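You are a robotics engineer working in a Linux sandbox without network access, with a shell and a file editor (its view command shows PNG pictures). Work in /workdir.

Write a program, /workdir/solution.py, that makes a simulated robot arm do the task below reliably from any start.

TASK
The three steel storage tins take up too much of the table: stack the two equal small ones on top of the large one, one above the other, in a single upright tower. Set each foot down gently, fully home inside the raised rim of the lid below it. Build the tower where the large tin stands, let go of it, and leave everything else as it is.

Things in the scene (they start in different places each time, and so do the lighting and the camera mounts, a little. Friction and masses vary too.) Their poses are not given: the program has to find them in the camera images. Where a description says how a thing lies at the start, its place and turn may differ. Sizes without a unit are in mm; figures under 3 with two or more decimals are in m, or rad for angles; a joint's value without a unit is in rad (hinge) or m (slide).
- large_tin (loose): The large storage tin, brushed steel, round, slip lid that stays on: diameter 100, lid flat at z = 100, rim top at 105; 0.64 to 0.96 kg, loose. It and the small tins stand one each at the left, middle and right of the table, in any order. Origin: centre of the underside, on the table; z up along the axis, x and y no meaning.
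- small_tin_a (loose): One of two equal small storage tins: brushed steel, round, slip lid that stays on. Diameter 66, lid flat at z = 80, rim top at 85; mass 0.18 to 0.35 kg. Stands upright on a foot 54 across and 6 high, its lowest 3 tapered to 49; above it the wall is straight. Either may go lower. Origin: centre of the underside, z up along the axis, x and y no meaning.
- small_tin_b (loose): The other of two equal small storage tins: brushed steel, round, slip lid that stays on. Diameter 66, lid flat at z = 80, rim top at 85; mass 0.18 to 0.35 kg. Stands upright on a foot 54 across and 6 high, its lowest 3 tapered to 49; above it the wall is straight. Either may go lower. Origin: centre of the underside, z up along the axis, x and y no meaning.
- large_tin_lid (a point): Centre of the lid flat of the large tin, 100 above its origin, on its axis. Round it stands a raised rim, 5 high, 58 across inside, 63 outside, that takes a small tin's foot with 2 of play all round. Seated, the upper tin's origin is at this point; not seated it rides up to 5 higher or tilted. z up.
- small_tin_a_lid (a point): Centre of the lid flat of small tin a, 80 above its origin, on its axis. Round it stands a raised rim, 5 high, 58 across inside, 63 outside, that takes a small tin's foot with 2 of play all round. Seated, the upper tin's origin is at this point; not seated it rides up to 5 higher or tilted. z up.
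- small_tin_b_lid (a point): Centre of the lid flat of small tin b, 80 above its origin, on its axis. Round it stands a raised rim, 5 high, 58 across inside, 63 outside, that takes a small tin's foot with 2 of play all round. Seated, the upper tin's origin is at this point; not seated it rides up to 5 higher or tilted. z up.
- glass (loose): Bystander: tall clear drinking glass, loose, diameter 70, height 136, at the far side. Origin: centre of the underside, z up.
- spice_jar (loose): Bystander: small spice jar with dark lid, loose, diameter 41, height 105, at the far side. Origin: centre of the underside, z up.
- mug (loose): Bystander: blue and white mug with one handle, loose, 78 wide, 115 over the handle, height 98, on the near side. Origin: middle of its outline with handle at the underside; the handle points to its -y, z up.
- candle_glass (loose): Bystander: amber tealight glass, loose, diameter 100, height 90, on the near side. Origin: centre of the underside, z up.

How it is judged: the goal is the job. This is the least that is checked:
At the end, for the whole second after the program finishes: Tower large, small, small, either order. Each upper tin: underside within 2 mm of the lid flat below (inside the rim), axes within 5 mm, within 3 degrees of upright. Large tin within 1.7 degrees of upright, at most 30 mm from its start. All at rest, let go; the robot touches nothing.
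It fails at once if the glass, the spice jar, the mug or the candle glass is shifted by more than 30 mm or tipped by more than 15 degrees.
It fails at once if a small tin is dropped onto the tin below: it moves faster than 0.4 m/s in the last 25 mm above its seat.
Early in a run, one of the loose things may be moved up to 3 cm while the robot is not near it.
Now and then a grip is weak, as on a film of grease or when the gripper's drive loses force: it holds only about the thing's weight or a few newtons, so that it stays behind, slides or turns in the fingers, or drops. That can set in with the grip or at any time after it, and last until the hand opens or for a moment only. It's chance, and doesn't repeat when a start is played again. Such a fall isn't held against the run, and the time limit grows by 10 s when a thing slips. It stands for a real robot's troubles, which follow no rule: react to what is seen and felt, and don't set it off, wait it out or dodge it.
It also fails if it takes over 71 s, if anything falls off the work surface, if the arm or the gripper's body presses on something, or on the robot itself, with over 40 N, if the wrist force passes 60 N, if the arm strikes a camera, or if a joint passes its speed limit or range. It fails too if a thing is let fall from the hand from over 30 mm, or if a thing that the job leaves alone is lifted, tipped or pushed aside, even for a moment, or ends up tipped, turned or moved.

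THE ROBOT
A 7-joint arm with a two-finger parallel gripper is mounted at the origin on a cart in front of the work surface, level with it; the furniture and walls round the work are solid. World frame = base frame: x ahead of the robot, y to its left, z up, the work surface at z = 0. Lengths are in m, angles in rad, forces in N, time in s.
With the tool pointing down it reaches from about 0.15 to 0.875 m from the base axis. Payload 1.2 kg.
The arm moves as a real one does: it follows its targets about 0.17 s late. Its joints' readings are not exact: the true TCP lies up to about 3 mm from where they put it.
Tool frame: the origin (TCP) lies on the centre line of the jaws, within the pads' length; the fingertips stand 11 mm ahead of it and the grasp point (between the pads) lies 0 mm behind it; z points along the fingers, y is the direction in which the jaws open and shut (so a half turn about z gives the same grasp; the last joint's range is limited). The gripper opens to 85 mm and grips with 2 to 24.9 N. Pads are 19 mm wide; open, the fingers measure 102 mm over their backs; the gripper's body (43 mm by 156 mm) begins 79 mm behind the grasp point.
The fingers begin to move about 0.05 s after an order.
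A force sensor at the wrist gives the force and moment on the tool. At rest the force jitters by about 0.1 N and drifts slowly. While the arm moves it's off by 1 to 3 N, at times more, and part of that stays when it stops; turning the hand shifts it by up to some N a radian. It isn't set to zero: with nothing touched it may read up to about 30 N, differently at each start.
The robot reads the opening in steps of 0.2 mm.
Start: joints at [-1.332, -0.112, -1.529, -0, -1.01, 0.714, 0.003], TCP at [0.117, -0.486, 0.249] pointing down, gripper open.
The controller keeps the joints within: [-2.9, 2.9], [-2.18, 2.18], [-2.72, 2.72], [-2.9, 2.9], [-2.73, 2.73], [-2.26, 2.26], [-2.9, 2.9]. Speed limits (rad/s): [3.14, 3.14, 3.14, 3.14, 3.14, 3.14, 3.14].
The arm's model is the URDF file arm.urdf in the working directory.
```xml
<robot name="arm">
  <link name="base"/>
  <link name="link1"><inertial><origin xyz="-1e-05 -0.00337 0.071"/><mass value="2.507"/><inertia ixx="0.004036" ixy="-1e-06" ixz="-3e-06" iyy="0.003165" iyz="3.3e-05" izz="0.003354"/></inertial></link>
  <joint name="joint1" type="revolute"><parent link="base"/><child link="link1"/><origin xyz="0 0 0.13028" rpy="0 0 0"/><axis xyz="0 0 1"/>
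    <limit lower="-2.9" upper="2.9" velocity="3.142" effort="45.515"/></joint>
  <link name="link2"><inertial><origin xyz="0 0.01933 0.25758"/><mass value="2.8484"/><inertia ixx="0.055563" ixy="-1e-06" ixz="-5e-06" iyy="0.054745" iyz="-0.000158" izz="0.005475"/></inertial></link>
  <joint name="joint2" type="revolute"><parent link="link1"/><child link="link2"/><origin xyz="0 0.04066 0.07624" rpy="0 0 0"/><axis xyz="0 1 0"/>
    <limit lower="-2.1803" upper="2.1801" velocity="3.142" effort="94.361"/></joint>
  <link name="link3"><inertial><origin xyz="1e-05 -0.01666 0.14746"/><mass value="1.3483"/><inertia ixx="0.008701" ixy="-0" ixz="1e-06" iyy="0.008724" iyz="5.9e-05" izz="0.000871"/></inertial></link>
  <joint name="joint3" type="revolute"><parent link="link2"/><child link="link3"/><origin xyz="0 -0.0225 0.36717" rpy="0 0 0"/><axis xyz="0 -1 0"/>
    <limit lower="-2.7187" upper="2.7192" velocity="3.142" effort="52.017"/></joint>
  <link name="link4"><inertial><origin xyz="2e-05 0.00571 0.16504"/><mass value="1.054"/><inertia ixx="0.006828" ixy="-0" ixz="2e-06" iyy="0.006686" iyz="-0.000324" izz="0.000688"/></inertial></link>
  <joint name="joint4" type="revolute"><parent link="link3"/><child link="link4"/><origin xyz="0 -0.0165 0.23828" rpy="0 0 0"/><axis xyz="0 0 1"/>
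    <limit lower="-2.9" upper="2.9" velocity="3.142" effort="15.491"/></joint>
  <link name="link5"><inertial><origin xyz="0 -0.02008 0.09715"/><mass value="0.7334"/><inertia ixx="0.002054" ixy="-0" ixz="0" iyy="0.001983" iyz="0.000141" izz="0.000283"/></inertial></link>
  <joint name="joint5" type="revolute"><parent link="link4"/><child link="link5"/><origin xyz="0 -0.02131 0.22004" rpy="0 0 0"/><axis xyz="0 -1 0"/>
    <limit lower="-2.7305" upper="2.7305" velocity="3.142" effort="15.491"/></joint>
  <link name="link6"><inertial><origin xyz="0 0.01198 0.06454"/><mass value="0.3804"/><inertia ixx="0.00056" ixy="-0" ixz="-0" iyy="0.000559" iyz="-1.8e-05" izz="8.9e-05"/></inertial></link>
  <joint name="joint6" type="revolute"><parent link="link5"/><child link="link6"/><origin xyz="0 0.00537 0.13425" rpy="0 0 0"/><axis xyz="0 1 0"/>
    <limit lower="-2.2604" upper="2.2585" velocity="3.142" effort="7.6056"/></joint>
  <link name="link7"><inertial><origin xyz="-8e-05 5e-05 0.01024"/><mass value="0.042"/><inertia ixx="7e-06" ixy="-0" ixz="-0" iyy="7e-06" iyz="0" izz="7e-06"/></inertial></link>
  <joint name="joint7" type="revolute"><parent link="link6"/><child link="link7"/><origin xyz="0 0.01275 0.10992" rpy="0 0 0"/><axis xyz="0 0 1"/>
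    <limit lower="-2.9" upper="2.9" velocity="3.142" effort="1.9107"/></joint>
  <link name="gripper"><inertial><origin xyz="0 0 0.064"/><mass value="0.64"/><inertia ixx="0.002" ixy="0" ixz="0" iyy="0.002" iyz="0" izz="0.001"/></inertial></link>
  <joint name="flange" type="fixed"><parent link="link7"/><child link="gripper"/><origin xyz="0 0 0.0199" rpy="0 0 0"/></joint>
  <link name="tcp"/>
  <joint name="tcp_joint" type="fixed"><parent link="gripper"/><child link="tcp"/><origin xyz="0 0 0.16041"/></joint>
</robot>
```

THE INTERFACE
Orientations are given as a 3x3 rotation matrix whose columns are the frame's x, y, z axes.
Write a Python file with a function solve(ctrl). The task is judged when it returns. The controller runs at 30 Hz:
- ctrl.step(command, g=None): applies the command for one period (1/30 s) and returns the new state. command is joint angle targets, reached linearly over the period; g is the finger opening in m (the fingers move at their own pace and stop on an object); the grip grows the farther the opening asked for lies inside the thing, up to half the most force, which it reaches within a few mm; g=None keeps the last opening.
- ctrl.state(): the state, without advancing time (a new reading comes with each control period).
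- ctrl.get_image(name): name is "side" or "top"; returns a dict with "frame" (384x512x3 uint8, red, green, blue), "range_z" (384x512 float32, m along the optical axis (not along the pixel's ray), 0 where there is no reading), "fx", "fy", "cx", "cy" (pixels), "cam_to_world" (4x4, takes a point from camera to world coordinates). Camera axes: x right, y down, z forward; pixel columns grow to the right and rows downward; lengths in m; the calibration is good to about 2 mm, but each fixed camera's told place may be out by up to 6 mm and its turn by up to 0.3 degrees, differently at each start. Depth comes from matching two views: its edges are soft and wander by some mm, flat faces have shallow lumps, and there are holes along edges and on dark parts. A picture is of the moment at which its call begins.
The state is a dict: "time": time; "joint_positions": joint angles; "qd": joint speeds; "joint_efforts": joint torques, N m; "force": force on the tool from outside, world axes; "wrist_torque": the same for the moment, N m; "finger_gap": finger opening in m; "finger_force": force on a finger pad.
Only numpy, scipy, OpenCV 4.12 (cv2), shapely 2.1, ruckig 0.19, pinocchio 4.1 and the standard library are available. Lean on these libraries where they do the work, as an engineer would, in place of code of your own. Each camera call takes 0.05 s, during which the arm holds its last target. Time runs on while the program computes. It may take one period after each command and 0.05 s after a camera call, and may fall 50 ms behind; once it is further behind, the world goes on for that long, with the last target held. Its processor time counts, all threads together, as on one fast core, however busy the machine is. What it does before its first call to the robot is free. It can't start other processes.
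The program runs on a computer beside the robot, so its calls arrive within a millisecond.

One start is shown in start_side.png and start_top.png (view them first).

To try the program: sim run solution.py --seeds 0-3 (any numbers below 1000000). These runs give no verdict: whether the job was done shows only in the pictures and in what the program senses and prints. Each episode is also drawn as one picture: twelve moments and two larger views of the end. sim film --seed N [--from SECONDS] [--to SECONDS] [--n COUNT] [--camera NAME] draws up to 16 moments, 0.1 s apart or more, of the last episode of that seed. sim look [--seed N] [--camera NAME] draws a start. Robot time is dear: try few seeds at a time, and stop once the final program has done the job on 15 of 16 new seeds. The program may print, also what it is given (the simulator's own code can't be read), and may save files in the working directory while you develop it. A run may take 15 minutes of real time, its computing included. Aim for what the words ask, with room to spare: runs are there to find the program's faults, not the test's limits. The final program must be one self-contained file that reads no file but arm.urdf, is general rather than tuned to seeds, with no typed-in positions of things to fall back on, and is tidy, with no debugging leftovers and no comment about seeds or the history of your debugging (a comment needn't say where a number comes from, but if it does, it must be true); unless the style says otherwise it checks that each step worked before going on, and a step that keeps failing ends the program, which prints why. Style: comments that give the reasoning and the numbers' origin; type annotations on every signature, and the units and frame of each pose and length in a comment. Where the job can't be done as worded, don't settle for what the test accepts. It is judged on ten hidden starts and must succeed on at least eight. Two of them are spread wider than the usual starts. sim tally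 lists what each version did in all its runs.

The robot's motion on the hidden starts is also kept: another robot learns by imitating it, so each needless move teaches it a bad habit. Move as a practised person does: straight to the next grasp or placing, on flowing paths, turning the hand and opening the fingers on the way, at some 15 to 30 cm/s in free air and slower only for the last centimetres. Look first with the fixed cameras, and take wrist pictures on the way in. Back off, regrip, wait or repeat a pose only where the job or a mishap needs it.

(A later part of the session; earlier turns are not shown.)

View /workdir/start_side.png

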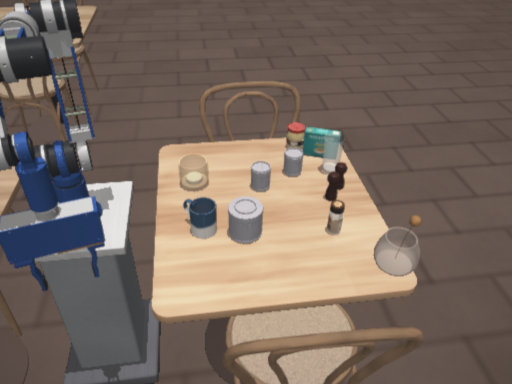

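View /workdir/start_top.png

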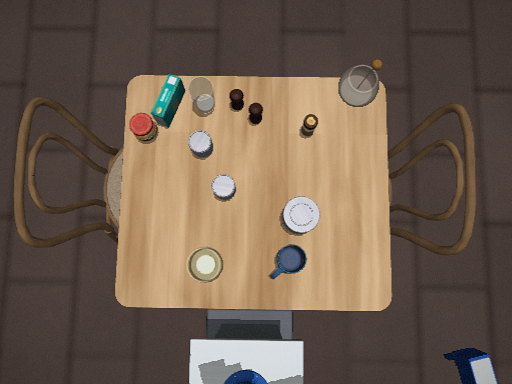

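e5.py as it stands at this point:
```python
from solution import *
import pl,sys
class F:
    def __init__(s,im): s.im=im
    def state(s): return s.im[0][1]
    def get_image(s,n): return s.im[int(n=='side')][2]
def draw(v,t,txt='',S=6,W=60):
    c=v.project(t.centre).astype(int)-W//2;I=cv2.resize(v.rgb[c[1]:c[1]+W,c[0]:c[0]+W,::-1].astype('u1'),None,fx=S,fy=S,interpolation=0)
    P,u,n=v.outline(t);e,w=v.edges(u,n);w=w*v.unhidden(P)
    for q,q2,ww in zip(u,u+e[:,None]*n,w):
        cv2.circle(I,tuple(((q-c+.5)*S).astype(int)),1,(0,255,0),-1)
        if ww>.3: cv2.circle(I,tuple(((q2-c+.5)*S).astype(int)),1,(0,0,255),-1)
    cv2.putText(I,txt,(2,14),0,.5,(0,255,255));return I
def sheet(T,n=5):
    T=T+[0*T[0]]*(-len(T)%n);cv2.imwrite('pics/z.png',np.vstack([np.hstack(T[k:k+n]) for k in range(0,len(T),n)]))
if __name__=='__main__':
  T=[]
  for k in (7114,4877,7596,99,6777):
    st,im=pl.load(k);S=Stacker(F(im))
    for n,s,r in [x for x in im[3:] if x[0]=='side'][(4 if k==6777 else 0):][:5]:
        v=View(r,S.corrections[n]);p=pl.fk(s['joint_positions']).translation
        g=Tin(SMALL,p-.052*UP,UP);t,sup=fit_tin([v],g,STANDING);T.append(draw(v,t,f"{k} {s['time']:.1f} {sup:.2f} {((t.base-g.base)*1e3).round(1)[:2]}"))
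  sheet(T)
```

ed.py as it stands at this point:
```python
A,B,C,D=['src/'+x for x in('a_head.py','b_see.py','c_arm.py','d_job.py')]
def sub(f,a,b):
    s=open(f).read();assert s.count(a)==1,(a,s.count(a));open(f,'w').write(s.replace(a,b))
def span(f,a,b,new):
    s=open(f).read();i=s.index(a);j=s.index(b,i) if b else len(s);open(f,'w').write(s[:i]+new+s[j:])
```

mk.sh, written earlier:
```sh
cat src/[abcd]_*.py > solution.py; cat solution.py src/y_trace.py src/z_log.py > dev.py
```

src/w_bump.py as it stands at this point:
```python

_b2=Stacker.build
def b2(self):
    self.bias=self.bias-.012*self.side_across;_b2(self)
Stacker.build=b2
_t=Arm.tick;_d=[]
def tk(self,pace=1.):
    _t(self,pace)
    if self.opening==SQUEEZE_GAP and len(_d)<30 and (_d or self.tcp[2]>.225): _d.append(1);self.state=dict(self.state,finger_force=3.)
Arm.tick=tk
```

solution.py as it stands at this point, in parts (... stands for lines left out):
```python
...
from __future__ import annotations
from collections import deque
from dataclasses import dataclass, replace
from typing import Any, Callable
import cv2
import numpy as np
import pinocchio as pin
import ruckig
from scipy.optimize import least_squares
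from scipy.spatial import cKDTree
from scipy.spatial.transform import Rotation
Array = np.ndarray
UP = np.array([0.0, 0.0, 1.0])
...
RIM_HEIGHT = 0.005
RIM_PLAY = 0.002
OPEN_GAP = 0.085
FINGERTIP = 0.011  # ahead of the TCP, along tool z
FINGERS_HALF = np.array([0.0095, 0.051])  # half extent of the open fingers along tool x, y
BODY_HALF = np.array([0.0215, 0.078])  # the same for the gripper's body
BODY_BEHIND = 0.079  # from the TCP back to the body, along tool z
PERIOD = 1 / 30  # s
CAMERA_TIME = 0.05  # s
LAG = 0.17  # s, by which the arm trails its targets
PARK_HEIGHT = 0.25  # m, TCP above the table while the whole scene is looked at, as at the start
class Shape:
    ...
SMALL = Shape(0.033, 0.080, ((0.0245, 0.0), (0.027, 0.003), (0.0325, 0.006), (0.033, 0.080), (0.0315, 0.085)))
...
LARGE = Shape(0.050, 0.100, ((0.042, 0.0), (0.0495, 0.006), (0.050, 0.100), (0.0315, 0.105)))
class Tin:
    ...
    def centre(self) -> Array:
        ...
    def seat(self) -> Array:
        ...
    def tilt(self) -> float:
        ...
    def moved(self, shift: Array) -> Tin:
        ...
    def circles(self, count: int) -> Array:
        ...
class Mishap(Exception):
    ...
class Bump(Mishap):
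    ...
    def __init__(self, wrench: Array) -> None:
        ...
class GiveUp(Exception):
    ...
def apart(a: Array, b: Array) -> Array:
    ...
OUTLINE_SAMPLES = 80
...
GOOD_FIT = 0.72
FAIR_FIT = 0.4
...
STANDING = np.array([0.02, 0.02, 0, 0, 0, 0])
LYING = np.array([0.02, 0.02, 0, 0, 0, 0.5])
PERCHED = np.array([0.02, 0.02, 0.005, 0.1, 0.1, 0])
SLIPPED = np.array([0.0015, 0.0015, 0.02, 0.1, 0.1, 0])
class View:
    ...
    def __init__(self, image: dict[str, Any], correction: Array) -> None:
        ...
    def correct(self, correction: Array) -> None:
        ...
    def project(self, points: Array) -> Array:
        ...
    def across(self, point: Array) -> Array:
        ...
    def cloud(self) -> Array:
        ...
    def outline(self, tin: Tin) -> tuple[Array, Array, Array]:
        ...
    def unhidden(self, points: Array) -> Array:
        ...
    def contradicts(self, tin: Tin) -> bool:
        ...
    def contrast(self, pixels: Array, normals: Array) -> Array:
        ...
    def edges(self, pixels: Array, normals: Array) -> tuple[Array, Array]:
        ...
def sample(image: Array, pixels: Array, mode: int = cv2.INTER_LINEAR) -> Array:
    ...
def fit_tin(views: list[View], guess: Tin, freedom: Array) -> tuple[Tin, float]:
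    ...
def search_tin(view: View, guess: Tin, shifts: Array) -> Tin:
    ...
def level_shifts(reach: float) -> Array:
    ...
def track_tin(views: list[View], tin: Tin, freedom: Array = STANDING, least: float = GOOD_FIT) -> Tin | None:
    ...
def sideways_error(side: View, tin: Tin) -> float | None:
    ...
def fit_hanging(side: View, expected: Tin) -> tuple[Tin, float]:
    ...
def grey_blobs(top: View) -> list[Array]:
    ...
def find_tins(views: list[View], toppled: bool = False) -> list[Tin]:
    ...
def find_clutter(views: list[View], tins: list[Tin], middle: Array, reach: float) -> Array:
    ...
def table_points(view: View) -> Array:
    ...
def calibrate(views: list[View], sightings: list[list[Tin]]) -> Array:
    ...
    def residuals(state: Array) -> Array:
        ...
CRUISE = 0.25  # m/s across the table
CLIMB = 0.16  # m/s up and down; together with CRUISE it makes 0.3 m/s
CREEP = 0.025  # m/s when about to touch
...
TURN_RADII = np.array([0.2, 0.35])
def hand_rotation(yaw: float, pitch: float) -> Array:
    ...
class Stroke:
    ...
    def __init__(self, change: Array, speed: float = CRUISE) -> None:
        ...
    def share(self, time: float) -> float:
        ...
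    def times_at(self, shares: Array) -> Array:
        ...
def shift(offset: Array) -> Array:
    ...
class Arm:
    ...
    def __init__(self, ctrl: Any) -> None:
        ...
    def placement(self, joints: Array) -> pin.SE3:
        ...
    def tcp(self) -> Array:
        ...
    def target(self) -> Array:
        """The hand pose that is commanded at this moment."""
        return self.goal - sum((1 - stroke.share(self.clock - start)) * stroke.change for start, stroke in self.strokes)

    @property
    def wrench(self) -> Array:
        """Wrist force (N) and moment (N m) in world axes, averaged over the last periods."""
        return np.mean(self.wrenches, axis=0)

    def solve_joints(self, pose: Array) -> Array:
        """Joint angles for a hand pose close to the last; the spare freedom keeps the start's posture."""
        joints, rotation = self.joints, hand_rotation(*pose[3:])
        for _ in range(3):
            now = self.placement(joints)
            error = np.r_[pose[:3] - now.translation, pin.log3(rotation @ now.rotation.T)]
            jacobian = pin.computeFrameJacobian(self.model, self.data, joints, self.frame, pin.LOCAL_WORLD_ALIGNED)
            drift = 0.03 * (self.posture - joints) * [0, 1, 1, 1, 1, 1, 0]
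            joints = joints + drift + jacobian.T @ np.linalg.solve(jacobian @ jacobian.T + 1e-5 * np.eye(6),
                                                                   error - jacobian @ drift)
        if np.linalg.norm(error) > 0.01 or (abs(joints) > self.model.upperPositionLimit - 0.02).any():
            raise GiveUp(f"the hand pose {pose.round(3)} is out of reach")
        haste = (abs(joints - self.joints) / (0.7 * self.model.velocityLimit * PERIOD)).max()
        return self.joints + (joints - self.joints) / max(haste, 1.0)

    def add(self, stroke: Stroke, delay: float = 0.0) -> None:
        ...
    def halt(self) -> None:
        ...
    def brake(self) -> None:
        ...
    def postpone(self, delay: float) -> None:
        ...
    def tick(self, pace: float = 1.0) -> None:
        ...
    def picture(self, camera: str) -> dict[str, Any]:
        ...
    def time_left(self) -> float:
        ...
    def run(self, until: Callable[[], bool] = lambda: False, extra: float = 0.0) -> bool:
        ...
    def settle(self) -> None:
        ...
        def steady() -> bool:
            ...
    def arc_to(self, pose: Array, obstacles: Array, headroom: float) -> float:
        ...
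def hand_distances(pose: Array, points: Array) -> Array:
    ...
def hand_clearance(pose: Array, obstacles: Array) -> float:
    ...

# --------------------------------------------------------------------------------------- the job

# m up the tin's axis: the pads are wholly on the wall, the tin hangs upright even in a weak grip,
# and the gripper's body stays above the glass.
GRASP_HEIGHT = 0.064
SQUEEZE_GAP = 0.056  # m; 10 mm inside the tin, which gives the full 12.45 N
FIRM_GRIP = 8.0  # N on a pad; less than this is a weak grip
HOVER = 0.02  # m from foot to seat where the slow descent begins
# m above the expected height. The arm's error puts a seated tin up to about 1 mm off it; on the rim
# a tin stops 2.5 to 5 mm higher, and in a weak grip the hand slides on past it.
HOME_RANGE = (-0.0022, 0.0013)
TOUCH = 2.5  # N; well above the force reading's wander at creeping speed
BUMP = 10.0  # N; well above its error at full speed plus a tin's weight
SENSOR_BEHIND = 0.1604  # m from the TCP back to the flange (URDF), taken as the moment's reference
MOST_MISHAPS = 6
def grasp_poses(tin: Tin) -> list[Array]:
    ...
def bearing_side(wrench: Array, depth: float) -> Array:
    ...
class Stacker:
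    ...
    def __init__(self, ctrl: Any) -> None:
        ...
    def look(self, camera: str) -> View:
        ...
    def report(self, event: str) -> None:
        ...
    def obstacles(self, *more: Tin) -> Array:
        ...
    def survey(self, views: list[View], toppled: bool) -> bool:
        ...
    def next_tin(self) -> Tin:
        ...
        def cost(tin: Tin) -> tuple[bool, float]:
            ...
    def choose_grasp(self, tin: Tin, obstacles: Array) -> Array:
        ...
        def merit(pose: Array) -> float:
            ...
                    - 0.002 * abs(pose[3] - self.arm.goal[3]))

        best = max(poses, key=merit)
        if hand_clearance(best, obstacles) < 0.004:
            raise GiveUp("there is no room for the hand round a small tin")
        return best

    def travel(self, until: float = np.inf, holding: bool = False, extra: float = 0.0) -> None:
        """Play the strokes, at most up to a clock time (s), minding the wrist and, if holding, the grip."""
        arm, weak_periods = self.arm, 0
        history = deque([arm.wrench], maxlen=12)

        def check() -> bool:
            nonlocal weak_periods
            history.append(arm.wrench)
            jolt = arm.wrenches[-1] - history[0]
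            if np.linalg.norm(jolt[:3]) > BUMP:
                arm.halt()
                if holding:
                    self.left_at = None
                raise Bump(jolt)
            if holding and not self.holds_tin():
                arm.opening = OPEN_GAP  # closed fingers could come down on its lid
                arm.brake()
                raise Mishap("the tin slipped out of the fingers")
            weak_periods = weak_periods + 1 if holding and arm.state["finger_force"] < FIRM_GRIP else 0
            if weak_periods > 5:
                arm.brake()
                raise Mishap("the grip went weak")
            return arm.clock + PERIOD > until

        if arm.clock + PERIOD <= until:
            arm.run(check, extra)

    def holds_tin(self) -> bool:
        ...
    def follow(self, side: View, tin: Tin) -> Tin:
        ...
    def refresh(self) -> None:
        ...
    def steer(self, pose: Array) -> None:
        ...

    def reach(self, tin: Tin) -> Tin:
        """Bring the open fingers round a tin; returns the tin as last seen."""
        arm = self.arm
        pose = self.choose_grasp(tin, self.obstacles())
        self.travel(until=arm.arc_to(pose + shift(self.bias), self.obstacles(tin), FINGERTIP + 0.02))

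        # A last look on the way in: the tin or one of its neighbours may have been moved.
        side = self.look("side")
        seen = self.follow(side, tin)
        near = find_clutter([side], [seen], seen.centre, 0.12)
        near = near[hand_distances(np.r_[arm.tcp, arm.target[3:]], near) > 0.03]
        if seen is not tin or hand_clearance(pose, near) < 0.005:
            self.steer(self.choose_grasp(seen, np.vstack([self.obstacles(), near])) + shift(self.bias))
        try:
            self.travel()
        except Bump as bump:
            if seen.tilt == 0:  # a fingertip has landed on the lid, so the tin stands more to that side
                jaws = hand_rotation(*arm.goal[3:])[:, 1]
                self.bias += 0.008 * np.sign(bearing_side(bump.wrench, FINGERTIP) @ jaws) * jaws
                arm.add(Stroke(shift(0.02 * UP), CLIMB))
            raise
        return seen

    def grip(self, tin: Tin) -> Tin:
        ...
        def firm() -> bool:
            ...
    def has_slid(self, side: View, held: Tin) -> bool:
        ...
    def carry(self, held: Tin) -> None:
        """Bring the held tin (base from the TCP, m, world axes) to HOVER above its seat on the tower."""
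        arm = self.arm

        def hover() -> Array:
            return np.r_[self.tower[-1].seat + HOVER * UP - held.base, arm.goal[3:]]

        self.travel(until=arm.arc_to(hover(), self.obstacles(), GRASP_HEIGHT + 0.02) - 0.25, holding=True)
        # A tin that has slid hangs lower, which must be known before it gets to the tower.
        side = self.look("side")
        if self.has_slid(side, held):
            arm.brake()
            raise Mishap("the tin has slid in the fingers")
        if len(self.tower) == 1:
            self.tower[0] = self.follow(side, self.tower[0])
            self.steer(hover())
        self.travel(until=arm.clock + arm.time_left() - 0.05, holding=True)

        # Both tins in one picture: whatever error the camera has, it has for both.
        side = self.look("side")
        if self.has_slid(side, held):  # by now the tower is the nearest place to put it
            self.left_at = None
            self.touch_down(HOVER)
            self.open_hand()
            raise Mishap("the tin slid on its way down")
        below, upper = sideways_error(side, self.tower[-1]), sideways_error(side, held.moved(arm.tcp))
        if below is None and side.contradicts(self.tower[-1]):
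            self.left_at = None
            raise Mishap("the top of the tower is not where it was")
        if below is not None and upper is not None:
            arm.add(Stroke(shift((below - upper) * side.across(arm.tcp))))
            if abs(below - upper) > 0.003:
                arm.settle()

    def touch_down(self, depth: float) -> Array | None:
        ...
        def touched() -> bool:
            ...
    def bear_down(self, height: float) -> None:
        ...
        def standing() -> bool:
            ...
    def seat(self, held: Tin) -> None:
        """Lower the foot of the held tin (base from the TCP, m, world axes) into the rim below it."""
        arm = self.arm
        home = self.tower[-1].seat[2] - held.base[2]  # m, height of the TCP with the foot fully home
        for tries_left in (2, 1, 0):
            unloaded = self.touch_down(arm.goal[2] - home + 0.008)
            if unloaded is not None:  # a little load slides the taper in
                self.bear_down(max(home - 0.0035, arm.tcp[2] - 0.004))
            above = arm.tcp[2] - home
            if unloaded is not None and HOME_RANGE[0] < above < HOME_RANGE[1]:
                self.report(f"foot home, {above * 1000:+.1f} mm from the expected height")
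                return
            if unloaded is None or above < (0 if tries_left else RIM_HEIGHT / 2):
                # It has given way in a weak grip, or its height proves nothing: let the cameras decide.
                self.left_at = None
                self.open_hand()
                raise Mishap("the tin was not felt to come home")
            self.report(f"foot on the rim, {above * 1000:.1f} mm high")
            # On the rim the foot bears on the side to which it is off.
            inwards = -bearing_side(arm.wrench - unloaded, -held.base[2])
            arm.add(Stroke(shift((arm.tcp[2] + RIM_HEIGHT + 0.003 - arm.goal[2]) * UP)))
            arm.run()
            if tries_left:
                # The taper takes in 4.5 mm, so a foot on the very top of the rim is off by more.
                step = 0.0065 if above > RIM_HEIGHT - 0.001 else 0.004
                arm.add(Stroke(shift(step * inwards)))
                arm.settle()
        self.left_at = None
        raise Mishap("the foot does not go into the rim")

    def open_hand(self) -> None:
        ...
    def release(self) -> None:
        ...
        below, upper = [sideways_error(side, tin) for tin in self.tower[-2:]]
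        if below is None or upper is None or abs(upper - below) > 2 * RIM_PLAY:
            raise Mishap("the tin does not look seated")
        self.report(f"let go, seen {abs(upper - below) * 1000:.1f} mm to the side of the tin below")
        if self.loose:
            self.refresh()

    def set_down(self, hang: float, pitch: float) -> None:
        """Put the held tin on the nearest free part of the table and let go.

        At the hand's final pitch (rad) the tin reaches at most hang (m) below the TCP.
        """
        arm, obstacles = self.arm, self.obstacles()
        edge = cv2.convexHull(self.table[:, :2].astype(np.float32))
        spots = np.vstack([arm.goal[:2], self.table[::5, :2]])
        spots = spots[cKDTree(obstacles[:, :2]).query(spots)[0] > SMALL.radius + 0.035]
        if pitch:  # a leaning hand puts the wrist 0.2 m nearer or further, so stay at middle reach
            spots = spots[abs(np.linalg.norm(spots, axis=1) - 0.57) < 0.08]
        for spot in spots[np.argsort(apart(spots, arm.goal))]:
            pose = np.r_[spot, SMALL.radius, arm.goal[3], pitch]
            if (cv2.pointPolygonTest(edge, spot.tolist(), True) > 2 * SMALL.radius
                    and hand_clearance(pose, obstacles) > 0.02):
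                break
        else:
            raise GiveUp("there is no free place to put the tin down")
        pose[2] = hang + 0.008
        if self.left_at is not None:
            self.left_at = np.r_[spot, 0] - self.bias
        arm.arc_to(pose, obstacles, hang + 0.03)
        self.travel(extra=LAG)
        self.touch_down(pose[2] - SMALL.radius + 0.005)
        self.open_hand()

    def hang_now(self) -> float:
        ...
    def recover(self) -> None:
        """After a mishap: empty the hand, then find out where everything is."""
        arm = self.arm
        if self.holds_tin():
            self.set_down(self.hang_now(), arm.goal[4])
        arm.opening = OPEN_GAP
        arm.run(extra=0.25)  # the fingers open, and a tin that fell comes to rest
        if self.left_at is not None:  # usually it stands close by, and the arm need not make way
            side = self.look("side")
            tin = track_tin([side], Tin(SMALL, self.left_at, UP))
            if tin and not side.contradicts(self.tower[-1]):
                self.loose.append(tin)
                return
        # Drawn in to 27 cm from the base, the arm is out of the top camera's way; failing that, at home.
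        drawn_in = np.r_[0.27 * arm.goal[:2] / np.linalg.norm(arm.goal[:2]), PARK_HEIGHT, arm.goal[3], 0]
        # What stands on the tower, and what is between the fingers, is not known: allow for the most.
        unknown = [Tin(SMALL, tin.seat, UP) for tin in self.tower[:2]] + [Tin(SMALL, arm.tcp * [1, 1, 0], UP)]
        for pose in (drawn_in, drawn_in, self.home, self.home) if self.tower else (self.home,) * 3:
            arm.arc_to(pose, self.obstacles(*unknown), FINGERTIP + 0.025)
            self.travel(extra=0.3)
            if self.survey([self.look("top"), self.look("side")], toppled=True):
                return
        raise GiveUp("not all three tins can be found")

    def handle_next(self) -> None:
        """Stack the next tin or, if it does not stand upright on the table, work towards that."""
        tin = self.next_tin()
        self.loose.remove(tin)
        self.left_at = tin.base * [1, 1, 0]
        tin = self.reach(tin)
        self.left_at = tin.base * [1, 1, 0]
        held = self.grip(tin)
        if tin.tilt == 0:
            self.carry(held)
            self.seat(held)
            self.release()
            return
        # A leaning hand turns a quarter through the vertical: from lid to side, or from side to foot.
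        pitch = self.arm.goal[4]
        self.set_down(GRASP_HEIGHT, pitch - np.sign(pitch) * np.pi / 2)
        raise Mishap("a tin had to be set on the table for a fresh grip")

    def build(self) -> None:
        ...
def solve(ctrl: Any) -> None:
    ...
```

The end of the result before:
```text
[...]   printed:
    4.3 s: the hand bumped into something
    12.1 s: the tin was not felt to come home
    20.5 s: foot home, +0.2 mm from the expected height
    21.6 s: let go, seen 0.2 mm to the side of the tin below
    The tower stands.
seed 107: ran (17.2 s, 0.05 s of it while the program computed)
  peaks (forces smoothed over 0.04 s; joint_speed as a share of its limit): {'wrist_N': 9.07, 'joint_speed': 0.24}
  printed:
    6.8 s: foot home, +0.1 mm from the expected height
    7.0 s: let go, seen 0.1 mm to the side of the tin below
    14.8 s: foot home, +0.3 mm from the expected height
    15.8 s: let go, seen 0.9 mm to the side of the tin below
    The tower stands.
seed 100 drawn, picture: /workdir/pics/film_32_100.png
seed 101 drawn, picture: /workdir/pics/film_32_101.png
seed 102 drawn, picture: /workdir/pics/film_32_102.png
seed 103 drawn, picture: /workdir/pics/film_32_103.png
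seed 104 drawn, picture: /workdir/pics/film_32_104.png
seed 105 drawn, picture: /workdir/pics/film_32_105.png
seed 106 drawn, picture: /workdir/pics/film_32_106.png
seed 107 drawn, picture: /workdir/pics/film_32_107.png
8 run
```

```bash
cd /workdir; sim film --seed 106 --from 3.4 --to 5.0 --n 12 --camera side; cp $(ls -t pics/*.png | head -1) pics/f.png; sim run dev.py --seeds 102,106
```

View /workdir/pics/f.png

```text
picture: /workdir/pics/part_0_106.png
seed 102: ran (16.2 s)
  peaks (forces smoothed over 0.04 s; joint_speed as a share of its limit): {'wrist_N': 8.1, 'joint_speed': 0.21}
  printed:
      SURVEY True 1 [548.5 249.3   0. ] [ 656.3 -195.4    0. ] [481.3  23.3   0. ]
      MOVED 0.08 [-21.4  -5.4   0. ]
       se grip -0.4;   refresh [-0.1  0.1] [-0.  0.]
       hang dz 0.6 tilt 0.01 sup 0.97;   hang dz -0.2 tilt 0.01 sup 0.92;   se carry 0.3;   se carry 1.0;
      TOUCH t 7.6 dz 0.1 -> 0.1 dxy [ 0.2 -0.2] F [-0.5 -0.5  6.5] yaw -0.10 bias [ 1.  -0.1]
    7.6 s: foot home, +0.1 mm from the expected height
       se release 0.4;   se release 1.0;7.8 s: let go, seen 0.6 mm to the side of the tin below
       refresh [0.2 0.5] [-0. -0.]
       se grip 0.1;   refresh [-0.  -0.3]
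       hang dz 0.1 tilt 0.02 sup 0.75;   hang dz 0.2 tilt 0.01 sup 0.90;   se carry 1.1;   se carry 0.7;
      TOUCH t 13.8 dz -0.0 -> -0.1 dxy [ 0.1 -0. ] F [-0.8 -0.3  8.9] yaw -0.10 bias [ 0.7 -0.1]
    13.8 s: foot home, -0.1 mm from the expected height
       se release 1.1;   se release 0.8;14.8 s: let go, seen 0.2 mm to the side of the tin below
    The tower stands.
    log 9815 t 14.9
seed 106: ran (19.9 s, 0.05 s of it while the program computed)
  peaks (forces smoothed over 0.04 s; joint_speed as a share of its limit): {'wrist_N': 8.98, 'joint_speed': 0.23}
  printed:
      SURVEY True 1 [ 432.  -207.9    0. ] [686.4 107.2   0. ] [571.2 -37.7   0. ]
    4.3 s: the hand bumped into something
       se grip 4.6;   refresh [-0.1 -0.2] [0.1 0. ]
       hang dz 1.0 tilt 0.05 sup 0.90;   hang dz 1.7 tilt 0.04 sup 0.88;   se carry 0.1;   se carry 0.1;
      TOUCH t 11.3 dz 0.3 -> 0.2 dxy [0.2 0.2] F [-0.5  0.2  7.6] yaw -0.21 bias [ 3.2 -0.7]
    11.3 s: foot home, +0.2 mm from the expected height
       se release 0.0;   se release 0.6;11.5 s: let go, seen 0.5 mm to the side of the tin below
       refresh [-0.2 -0.3] [ 0.  -0.3]
       se grip -0.1;   refresh [0.2 0.4]
       hang dz 1.2 tilt 0.06 sup 0.97;   hang dz 0.2 tilt 0.04 sup 0.80;   se carry 0.4;   se carry 0.3;
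      TOUCH t 17.5 dz 0.2 -> 0.2 dxy [0.2 0. ] F [-0.7  0.2  7.6] yaw -0.21 bias [ 3.5 -0.8]
    17.5 s: foot home, +0.2 mm from the expected height
       se release 0.5;   se release 0.6;18.6 s: let go, seen 0.1 mm to the side of the tin below
    The tower stands.
    log 1351 t 18.6
seed 102 drawn, picture: /workdir/pics/film_34_102.png
seed 106 drawn, picture: /workdir/pics/film_34_106.png
2 run
```

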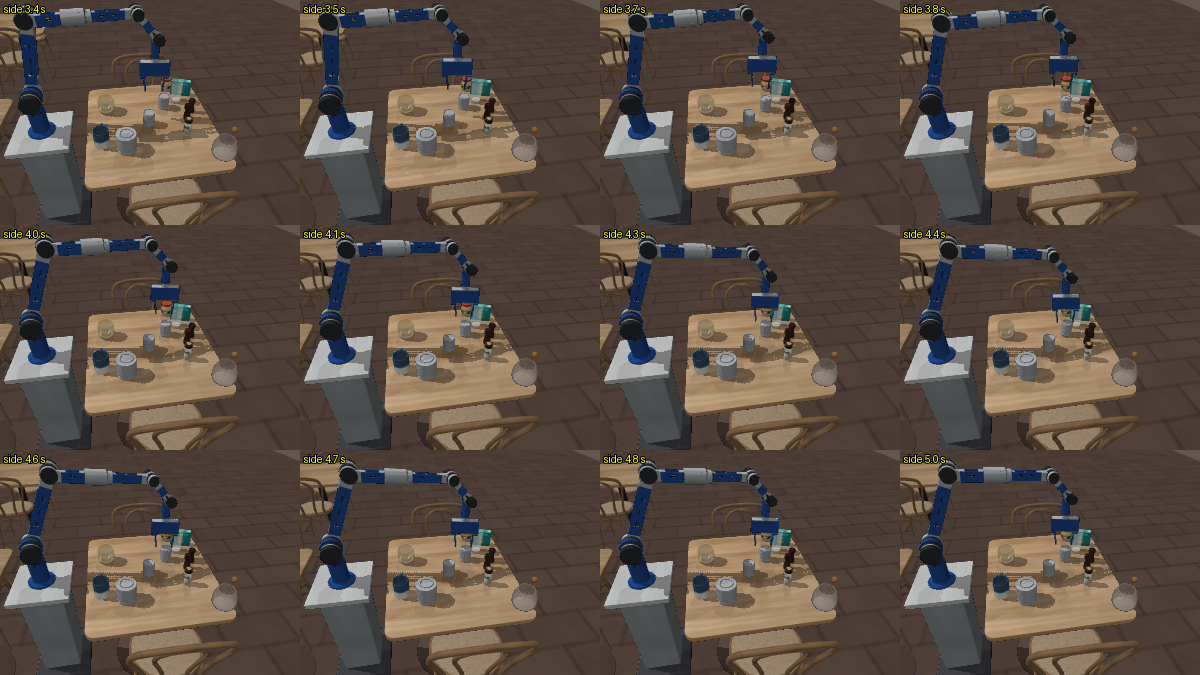

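```bash
cd /workdir; cat > e16.py <<'E'
from e5 import *
st,im=pl.load(1351);S=Stacker(F(im));t=S.next_tin();T=[]
for n,s,r in im[:6]:
    v=View(r,S.corrections[n]);a,sa=fit_tin([v],t,STANDING);g=search_tin(v,t,level_shifts(.04));b,sb=fit_tin([v],g,STANDING)
    print(n,round(s['time'],2),pl.fk(s['joint_positions']).translation.round(3),((a.base-t.base)*1e3).round(1),round(sa,2),((g.base-t.base)*1e3).round(1),((b.base-t.base)*1e3).round(1),round(sb,2),v.contradicts(t));T+=[draw(v,t,f"{s['time']:.1f}",5,70),draw(v,b,'',5,70)]
sheet(T,4)
E
python3 e16.py
```

View /workdir/pics/z.png

```text
top 0.0 [ 0.117 -0.485  0.247] [0. 0. 0.] 1.0 [0. 0. 0.] [0. 0. 0.] 1.0 False
side 0.05 [ 0.117 -0.485  0.247] [-0.1 -0.3  0. ] 1.0 [0. 0. 0.] [-0.1 -0.3  0. ] 1.0 False
side 3.48 [0.626 0.047 0.182] [-0.  -0.2  0. ] 1.0 [0. 0. 0.] [-0.  -0.2  0. ] 1.0 False
side 5.07 [0.687 0.108 0.107] [  3.8 -24.2   0. ] 1.0 [  2.5 -27.5   0. ] [  3.8 -24.3   0. ] 1.0 False
side 5.72 [0.688 0.107 0.154] [  3.9 -24.    0. ] 1.0 [  2.5 -27.5   0. ] [  3.9 -24.1   0. ] 1.0 False
side 7.07 [0.698 0.08  0.065] [  8.4 -25.1   0. ] 1.0 [  7.5 -30.    0. ] [  8.3 -25.3   0. ] 1.0 False
```

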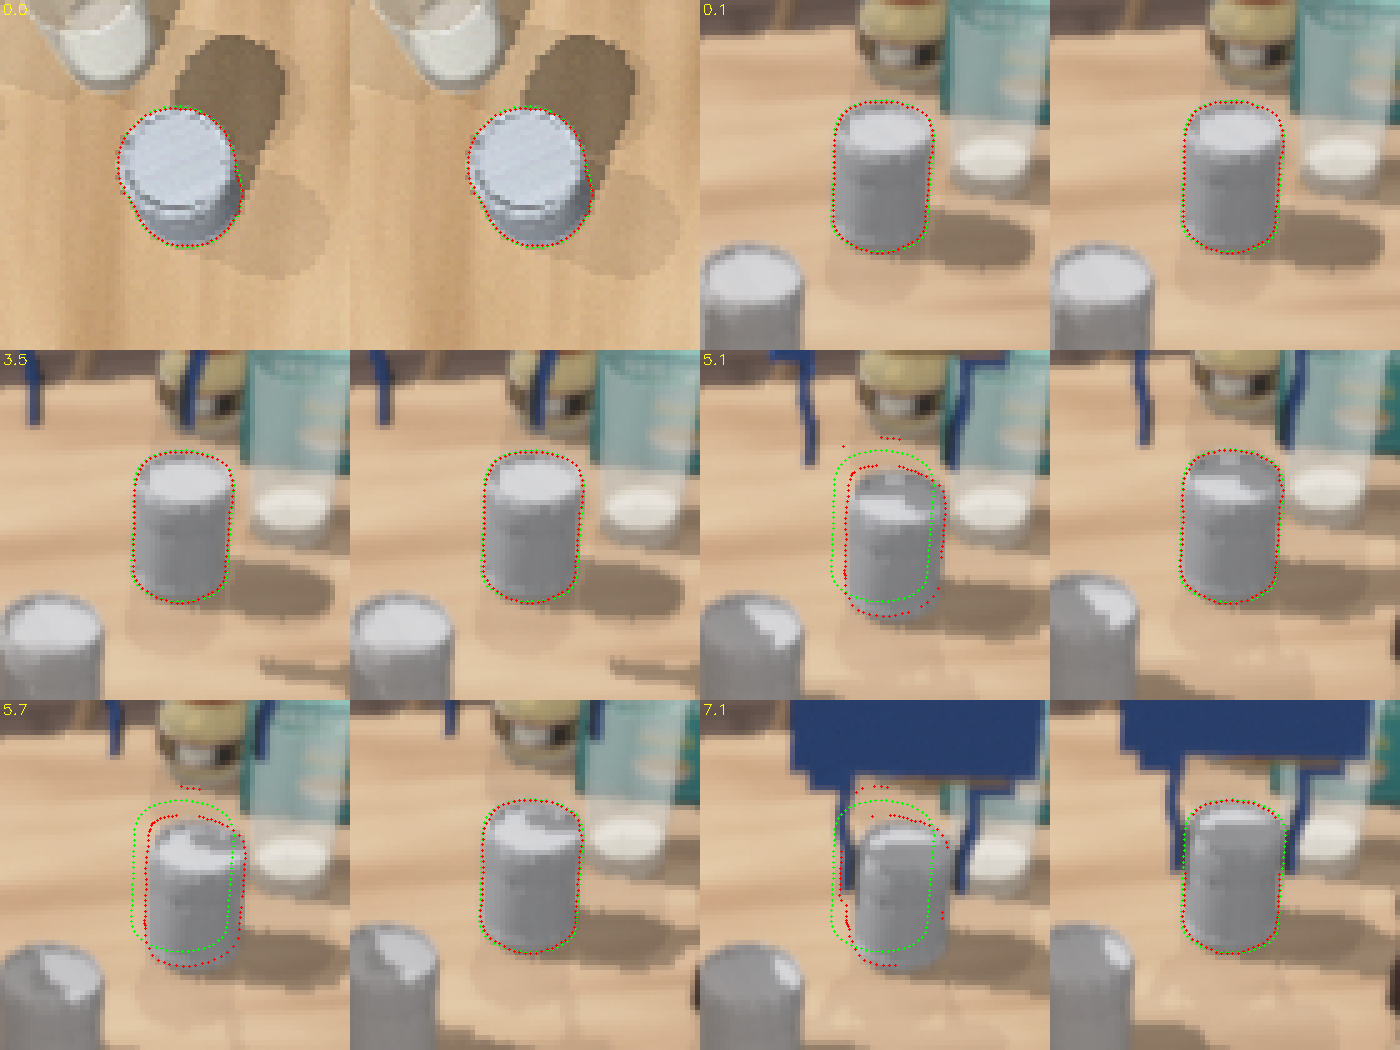

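```bash
cd /workdir; python3 - <<'E'
from ed import *
sub(D,"        # A last look on the way in:","        # A look on the way in:")
sub(D,'''        try:
            self.travel()
        except Bump''','''
        # And a last one while the hand, which trails its target by 2.5 cm, can still stop above the lid.
        above_lid = seen.circles(8)[:, 2].max() + FINGERTIP + 0.02
        self.travel(until=arm.time_down_to(above_lid))
        latest = track_tin([self.look("side")], seen)
        if latest and apart(latest.centre, seen.centre) > 0.006:
            arm.halt()
            raise Mishap("the tin was moved at the last moment")
        try:
            self.travel()
        except Bump''')
sub(D,"self.bias += 0.008 *","self.bias += 0.006 *")
sub(C,'''        """The hand pose that is commanded at this moment."""
        return self.goal - sum((1 - stroke.share(self.clock - start)) * stroke.change for start, stroke in self.strokes)
''','''        """The hand pose that is commanded at this moment."""
        return self.target_at(self.clock)
''')
sub(C,"    def solve_joints(self",'''    def target_at(self, time: float) -> Array:
        """The hand pose that is to be commanded at a clock time (s)."""
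        return self.goal - sum((1 - stroke.share(time - start)) * stroke.change for start, stroke in self.strokes)

    def time_down_to(self, height: float) -> float:
        """The last clock time (s) at which the TCP's target is above a height (m, world)."""
        times = self.clock + np.arange(0, self.time_left(), PERIOD)
        return max((time for time in times if self.target_at(time)[2] > height), default=self.clock)

    def solve_joints(self''')
sub(D,"        for tries_left in (2, 1, 0):\n","        rim_top = RIM_HEIGHT  # m above home; a higher touch shows that the tin has slid down a little\n        for tries_left in (2, 1, 0):\n")
sub(D,"            if unloaded is None or above < (0 if tries_left else RIM_HEIGHT / 2):","            rim_top = max(rim_top, above)\n            if unloaded is None or above < (0 if tries_left else rim_top - RIM_HEIGHT / 2):")
E
sh mk.sh; sim run dev.py --seeds 106; python3 pl.py 1351
```

View /workdir/pics/p.png

```text
seed 106: ran (21.37 s, 0.05 s of it while the program computed)
  peaks (forces smoothed over 0.04 s; joint_speed as a share of its limit): {'wrist_N': 10.78, 'joint_speed': 0.23}
  printed:
      SURVEY True 1 [ 432.  -207.9    0. ] [686.4 107.2   0. ] [571.2 -37.7   0. ]
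    4.0 s: the tin was moved at the last moment
       se grip -2.0;   refresh [-0.1 -0.1] [ 0.1 -0. ]
       hang dz 0.7 tilt 0.03 sup 0.91;   hang dz 0.8 tilt 0.04 sup 0.83;   se carry 0.0;   se carry -0.0;
      TOUCH t 10.4 dz 0.3 -> 0.3 dxy [ 0.5 -0.2] F [-1.5  0.5  9.9] yaw -0.21 bias [ 3.4 -0.7]
    10.4 s: foot home, +0.3 mm from the expected height
       se release 0.0;   se release 0.9;10.6 s: let go, seen 0.9 mm to the side of the tin below
       refresh [-0.1 -0.6] [-0.  -0.2]
       se grip 0.1;   refresh [0.  0.7]
    14.0 s: the tin slipped out of the fingers
       se grip 0.4;   refresh [0.1 0. ]
       hang dz 0.5 tilt 0.06 sup 0.98;   hang dz -0.2 tilt 0.05 sup 0.78;   se carry 0.9;   se carry 0.1;
      TOUCH t 18.9 dz 0.2 -> 0.2 dxy [0.2 0.1] F [-1.8  0.6 11.9] yaw -0.21 bias [ 3.4 -0.7]
    18.9 s: foot home, +0.2 mm from the expected height
       se release 0.9;   se release 1.1;20.0 s: let go, seen 0.2 mm to the side of the tin below
    The tower stands.
    log 1351 t 20.07
seed 106 drawn, picture: /workdir/pics/film_35_106.png
1 run
```

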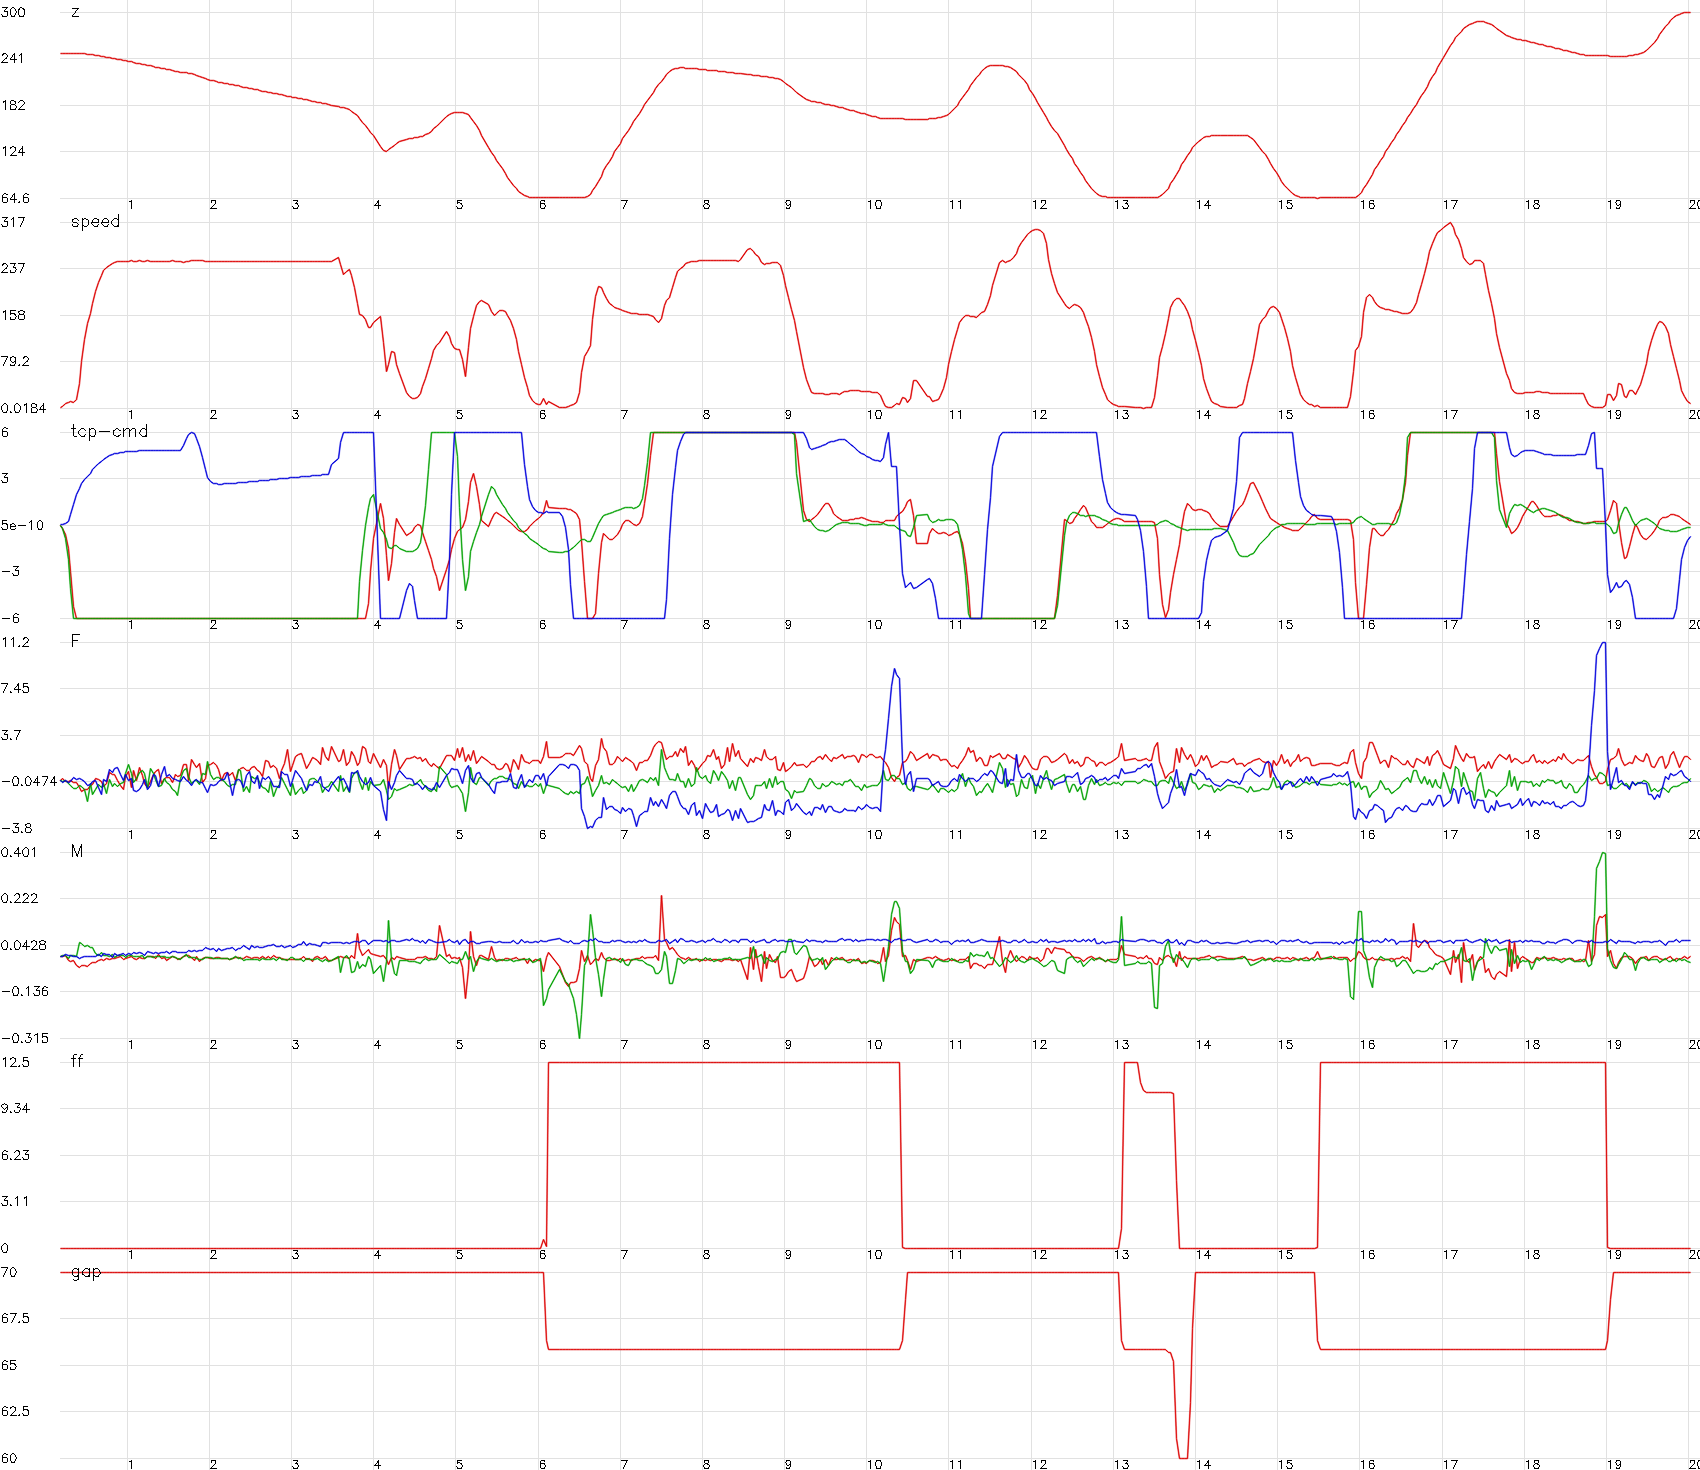

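```bash
cd /workdir; python3 - <<'E'
from ed import *
sub(D,"FIRM_GRIP = 8.0  # N on a pad; less than this is a weak grip","FIRM_GRIP = 11.5  # N on a pad; a sound grip holds the full force steadily, so less is a weak one")
sub(D,'''holding: bool = False, extra: float = 0.0) -> None:
        """Play the strokes, at most up to a clock time (s), minding the wrist and, if holding, the grip."""''','''firmly: bool = False, extra: float = 0.0) -> None:
        """Play the strokes and extra s more, at most up to a clock time (s).

        A bump or the loss of the tin is a mishap, and so is a weak grip when carrying firmly.
        """''')
sub(D,"                if holding:\n                    self.left_at = None","                if self.holds_tin():\n                    self.left_at = None")
sub(D,"if holding and not self.holds_tin():","if arm.opening == SQUEEZE_GAP and not self.holds_tin():")
sub(D,"+ 1 if holding and","+ 1 if firmly and")
s=open(D).read().replace("holding=True","firmly=True");open(D,'w').write(s)
span(D,"    def set_down","        if self.left_at is not None:\n            self.left_at = np.r_",'''    def free_spot(self, pitch: float) -> Array:
        """The nearest place (x, y in m, world) with room for the held tin and a hand of this pitch (rad)."""
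        hand, obstacles = self.arm.goal, self.obstacles()
        if not pitch and self.left_at is not None and apart(hand, self.left_at + self.bias) < 0.03:
            return (self.left_at + self.bias)[:2]
        edge = cv2.convexHull(self.table[:, :2].astype(np.float32))
        spots = np.vstack([hand[:2], self.table[::5, :2]])
        spots = spots[cKDTree(obstacles[:, :2]).query(spots)[0] > SMALL.radius + 0.035]
        if pitch:  # a leaning hand puts the wrist 0.2 m nearer or further, so stay at middle reach
            spots = spots[abs(np.linalg.norm(spots, axis=1) - 0.57) < 0.08]
        for spot in spots[np.argsort(apart(spots, hand))]:
            if (cv2.pointPolygonTest(edge, spot.tolist(), True) > 2 * SMALL.radius
                    and hand_clearance(np.r_[spot, SMALL.radius, hand[3], pitch], obstacles) > 0.02):
                return spot
        raise GiveUp("there is no free place to put the tin down")

    def set_down(self, hang: float, pitch: float) -> None:
        """Put the held tin on the nearest free part of the table and let go.

        At the hand's final pitch (rad) the tin reaches at most hang (m) below the TCP.
        """
        arm, spot = self.arm, self.free_spot(pitch)
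        pose = np.r_[spot, hang + 0.008, arm.goal[3], pitch]
''')
sub(D,"arm.arc_to(pose, obstacles, hang + 0.03)","arm.arc_to(pose, self.obstacles(), hang + 0.02)")
sub(D,'''        self.left_at = tin.base * [1, 1, 0]
        tin = self.reach(tin)
        self.left_at = tin.base * [1, 1, 0]
''','''        self.left_at = tin.centre * [1, 1, 0] if tin.centre[2] < LARGE.lid else None
        tin = self.reach(tin)
''')
sub(D,"        seen = self.follow(side, tin)\n","        seen = self.follow(side, tin)\n        if self.left_at is not None:\n            self.left_at = seen.centre * [1, 1, 0]\n")
E
sed -i 's/self.bias=self.bias-.012\*self.side_across;//; s/self.tcp\[2\]>.225/self.tcp[2]>.067 and self.goal[2]>.15/; s/len(_d)<30/len(_d)<20/' src/w_bump.py; sh mk.sh; grep -n holding solution.py; sim run t_bump.py --seeds 9 | grep -v "se \|hang\|refresh"; sim run solution.py --seeds 200-207
```

```text
771:        """Bend the arc under way to end at another hand pose, holding back its descent as needed."""
seed 9: ran (21.83 s, 0.1 s of it while the program computed)
  peaks (forces smoothed over 0.04 s; joint_speed as a share of its limit): {'wrist_N': 9.53, 'joint_speed': 0.3}
  printed:
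      SURVEY True 1 [ 517.2 -153.8    0. ] [502.9 191.9   0. ] [719.3  45.6   0. ]
      MOVED 0.08 [-13.7  19.3   0. ]
    5.3 s: the grip went weak
      TOUCH t 11.3 dz 0.1 -> 0.1 dxy [0.2 0.1] F [-1.   0.1  6.7] yaw -0.10 bias [-0.8  0.1]
    11.3 s: foot home, +0.1 mm from the expected height
      TOUCH t 17.9 dz 0.3 -> 0.2 dxy [0.1 0. ] F [-1.4  0.7 11.3] yaw -0.10 bias [-1.3  0.1]
    17.9 s: foot home, +0.2 mm from the expected height
    
      VERIFY done at 18.9: top tin off [-0.   0.7 -0.9] tilt 0.016 sup 0.77 large [ 517.4 -154.1    0. ]
    The tower stands.
    log 6982 t 20.48
seed 9 drawn, picture: /workdir/pics/film_36_9.png
1 run
seed 200: ran (15.27 s)
  peaks (forces smoothed over 0.04 s; joint_speed as a share of its limit): {'wrist_N': 7.4, 'joint_speed': 0.23}
  printed:
    6.5 s: foot home, -0.0 mm from the expected height
    6.7 s: let go, seen 0.5 mm to the side of the tin below
    12.8 s: foot home, +0.0 mm from the expected height
    13.9 s: let go, seen 0.3 mm to the side of the tin below
    The tower stands.
seed 201: ran (21.68 s, 0.15 s of it while the program computed)
  peaks (forces smoothed over 0.04 s; joint_speed as a share of its limit): {'wrist_N': 10.0, 'joint_speed': 0.34}
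  printed:
    7.2 s: foot home, -0.1 mm from the expected height
    7.5 s: let go, seen 0.2 mm to the side of the tin below
    13.5 s: foot on the rim, 6.2 mm high
    15.2 s: foot on the rim, 10.9 mm high
    17.4 s: the tin was not felt to come home
    The tower stands.
seed 202: ran (15.49 s, 0.06 s of it while the program computed)
  peaks (forces smoothed over 0.04 s; joint_speed as a share of its limit): {'wrist_N': 8.82, 'joint_speed': 0.26}
  printed:
    6.8 s: foot home, -0.2 mm from the expected height
    7.0 s: let go, seen 0.8 mm to the side of the tin below
    13.1 s: foot home, +0.1 mm from the expected height
    14.1 s: let go, seen 0.4 mm to the side of the tin below
    The tower stands.
seed 203: ran (21.31 s, 0.21 s of it while the program computed)
  peaks (forces smoothed over 0.04 s; joint_speed as a share of its limit): {'wrist_N': 7.95, 'joint_speed': 0.39}
  printed:
    8.7 s: the tin was not felt to come home
    18.9 s: foot home, +0.0 mm from the expected height
    20.0 s: let go, seen 0.9 mm to the side of the tin below
    The tower stands.
seed 204: ran (17.97 s, 0.07 s of it while the program computed)
  peaks (forces smoothed over 0.04 s; joint_speed as a share of its limit): {'wrist_N': 5.99, 'joint_speed': 0.24}
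  printed:
    3.7 s: the tin was moved at the last moment
    8.4 s: foot home, +0.0 mm from the expected height
    8.6 s: let go, seen 0.1 mm to the side of the tin below
    15.6 s: foot home, +0.1 mm from the expected height
    16.6 s: let go, seen 0.2 mm to the side of the tin below
    The tower stands.
seed 205: ran (17.97 s, 0.06 s of it while the program computed)
  peaks (forces smoothed over 0.04 s; joint_speed as a share of its limit): {'wrist_N': 6.86, 'joint_speed': 0.21}
  printed:
    7.1 s: foot home, -0.0 mm from the expected height
    7.3 s: let go, seen 0.8 mm to the side of the tin below
    15.6 s: foot home, +0.0 mm from the expected height
    16.6 s: let go, seen 0.3 mm to the side of the tin below
    The tower stands.
seed 206: ran (25.57 s, 0.23 s of it while the program computed)
  peaks (forces smoothed over 0.04 s; joint_speed as a share of its limit): {'wrist_N': 8.48, 'joint_speed': 0.24}
  printed:
    7.0 s: foot on the rim, 4.0 mm high
    8.7 s: foot on the rim, 8.7 mm high
    11.0 s: the tin was not felt to come home
    21.2 s: the tin was not felt to come home
    The tower stands.
seed 207: ran (38.57 s, 0.2 s of it while the program computed)
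  peaks (forces smoothed over 0.04 s; joint_speed as a share of its limit): {'wrist_N': 7.46, 'joint_speed': 0.24}
  printed:
    8.2 s: foot home, -0.2 mm from the expected height
    8.4 s: let go, seen 0.3 mm to the side of the tin below
    16.5 s: foot on the rim, 3.4 mm high
    18.4 s: foot on the rim, 7.4 mm high
    20.6 s: foot on the rim, 7.1 mm high
    20.9 s: the foot does not go into the rim
    36.1 s: foot home, +0.1 mm from the expected height
    37.2 s: let go, seen 0.3 mm to the side of the tin below
    The tower stands.
seed 200 drawn, picture: /workdir/pics/film_44_200.png
seed 201 drawn, picture: /workdir/pics/film_44_201.png
seed 202 drawn, picture: /workdir/pics/film_44_202.png
seed 203 drawn, picture: /workdir/pics/film_44_203.png
seed 204 drawn, picture: /workdir/pics/film_44_204.png
seed 205 drawn, picture: /workdir/pics/film_44_205.png
seed 206 drawn, picture: /workdir/pics/film_44_206.png
seed 207 drawn, picture: /workdir/pics/film_44_207.png
8 run
```

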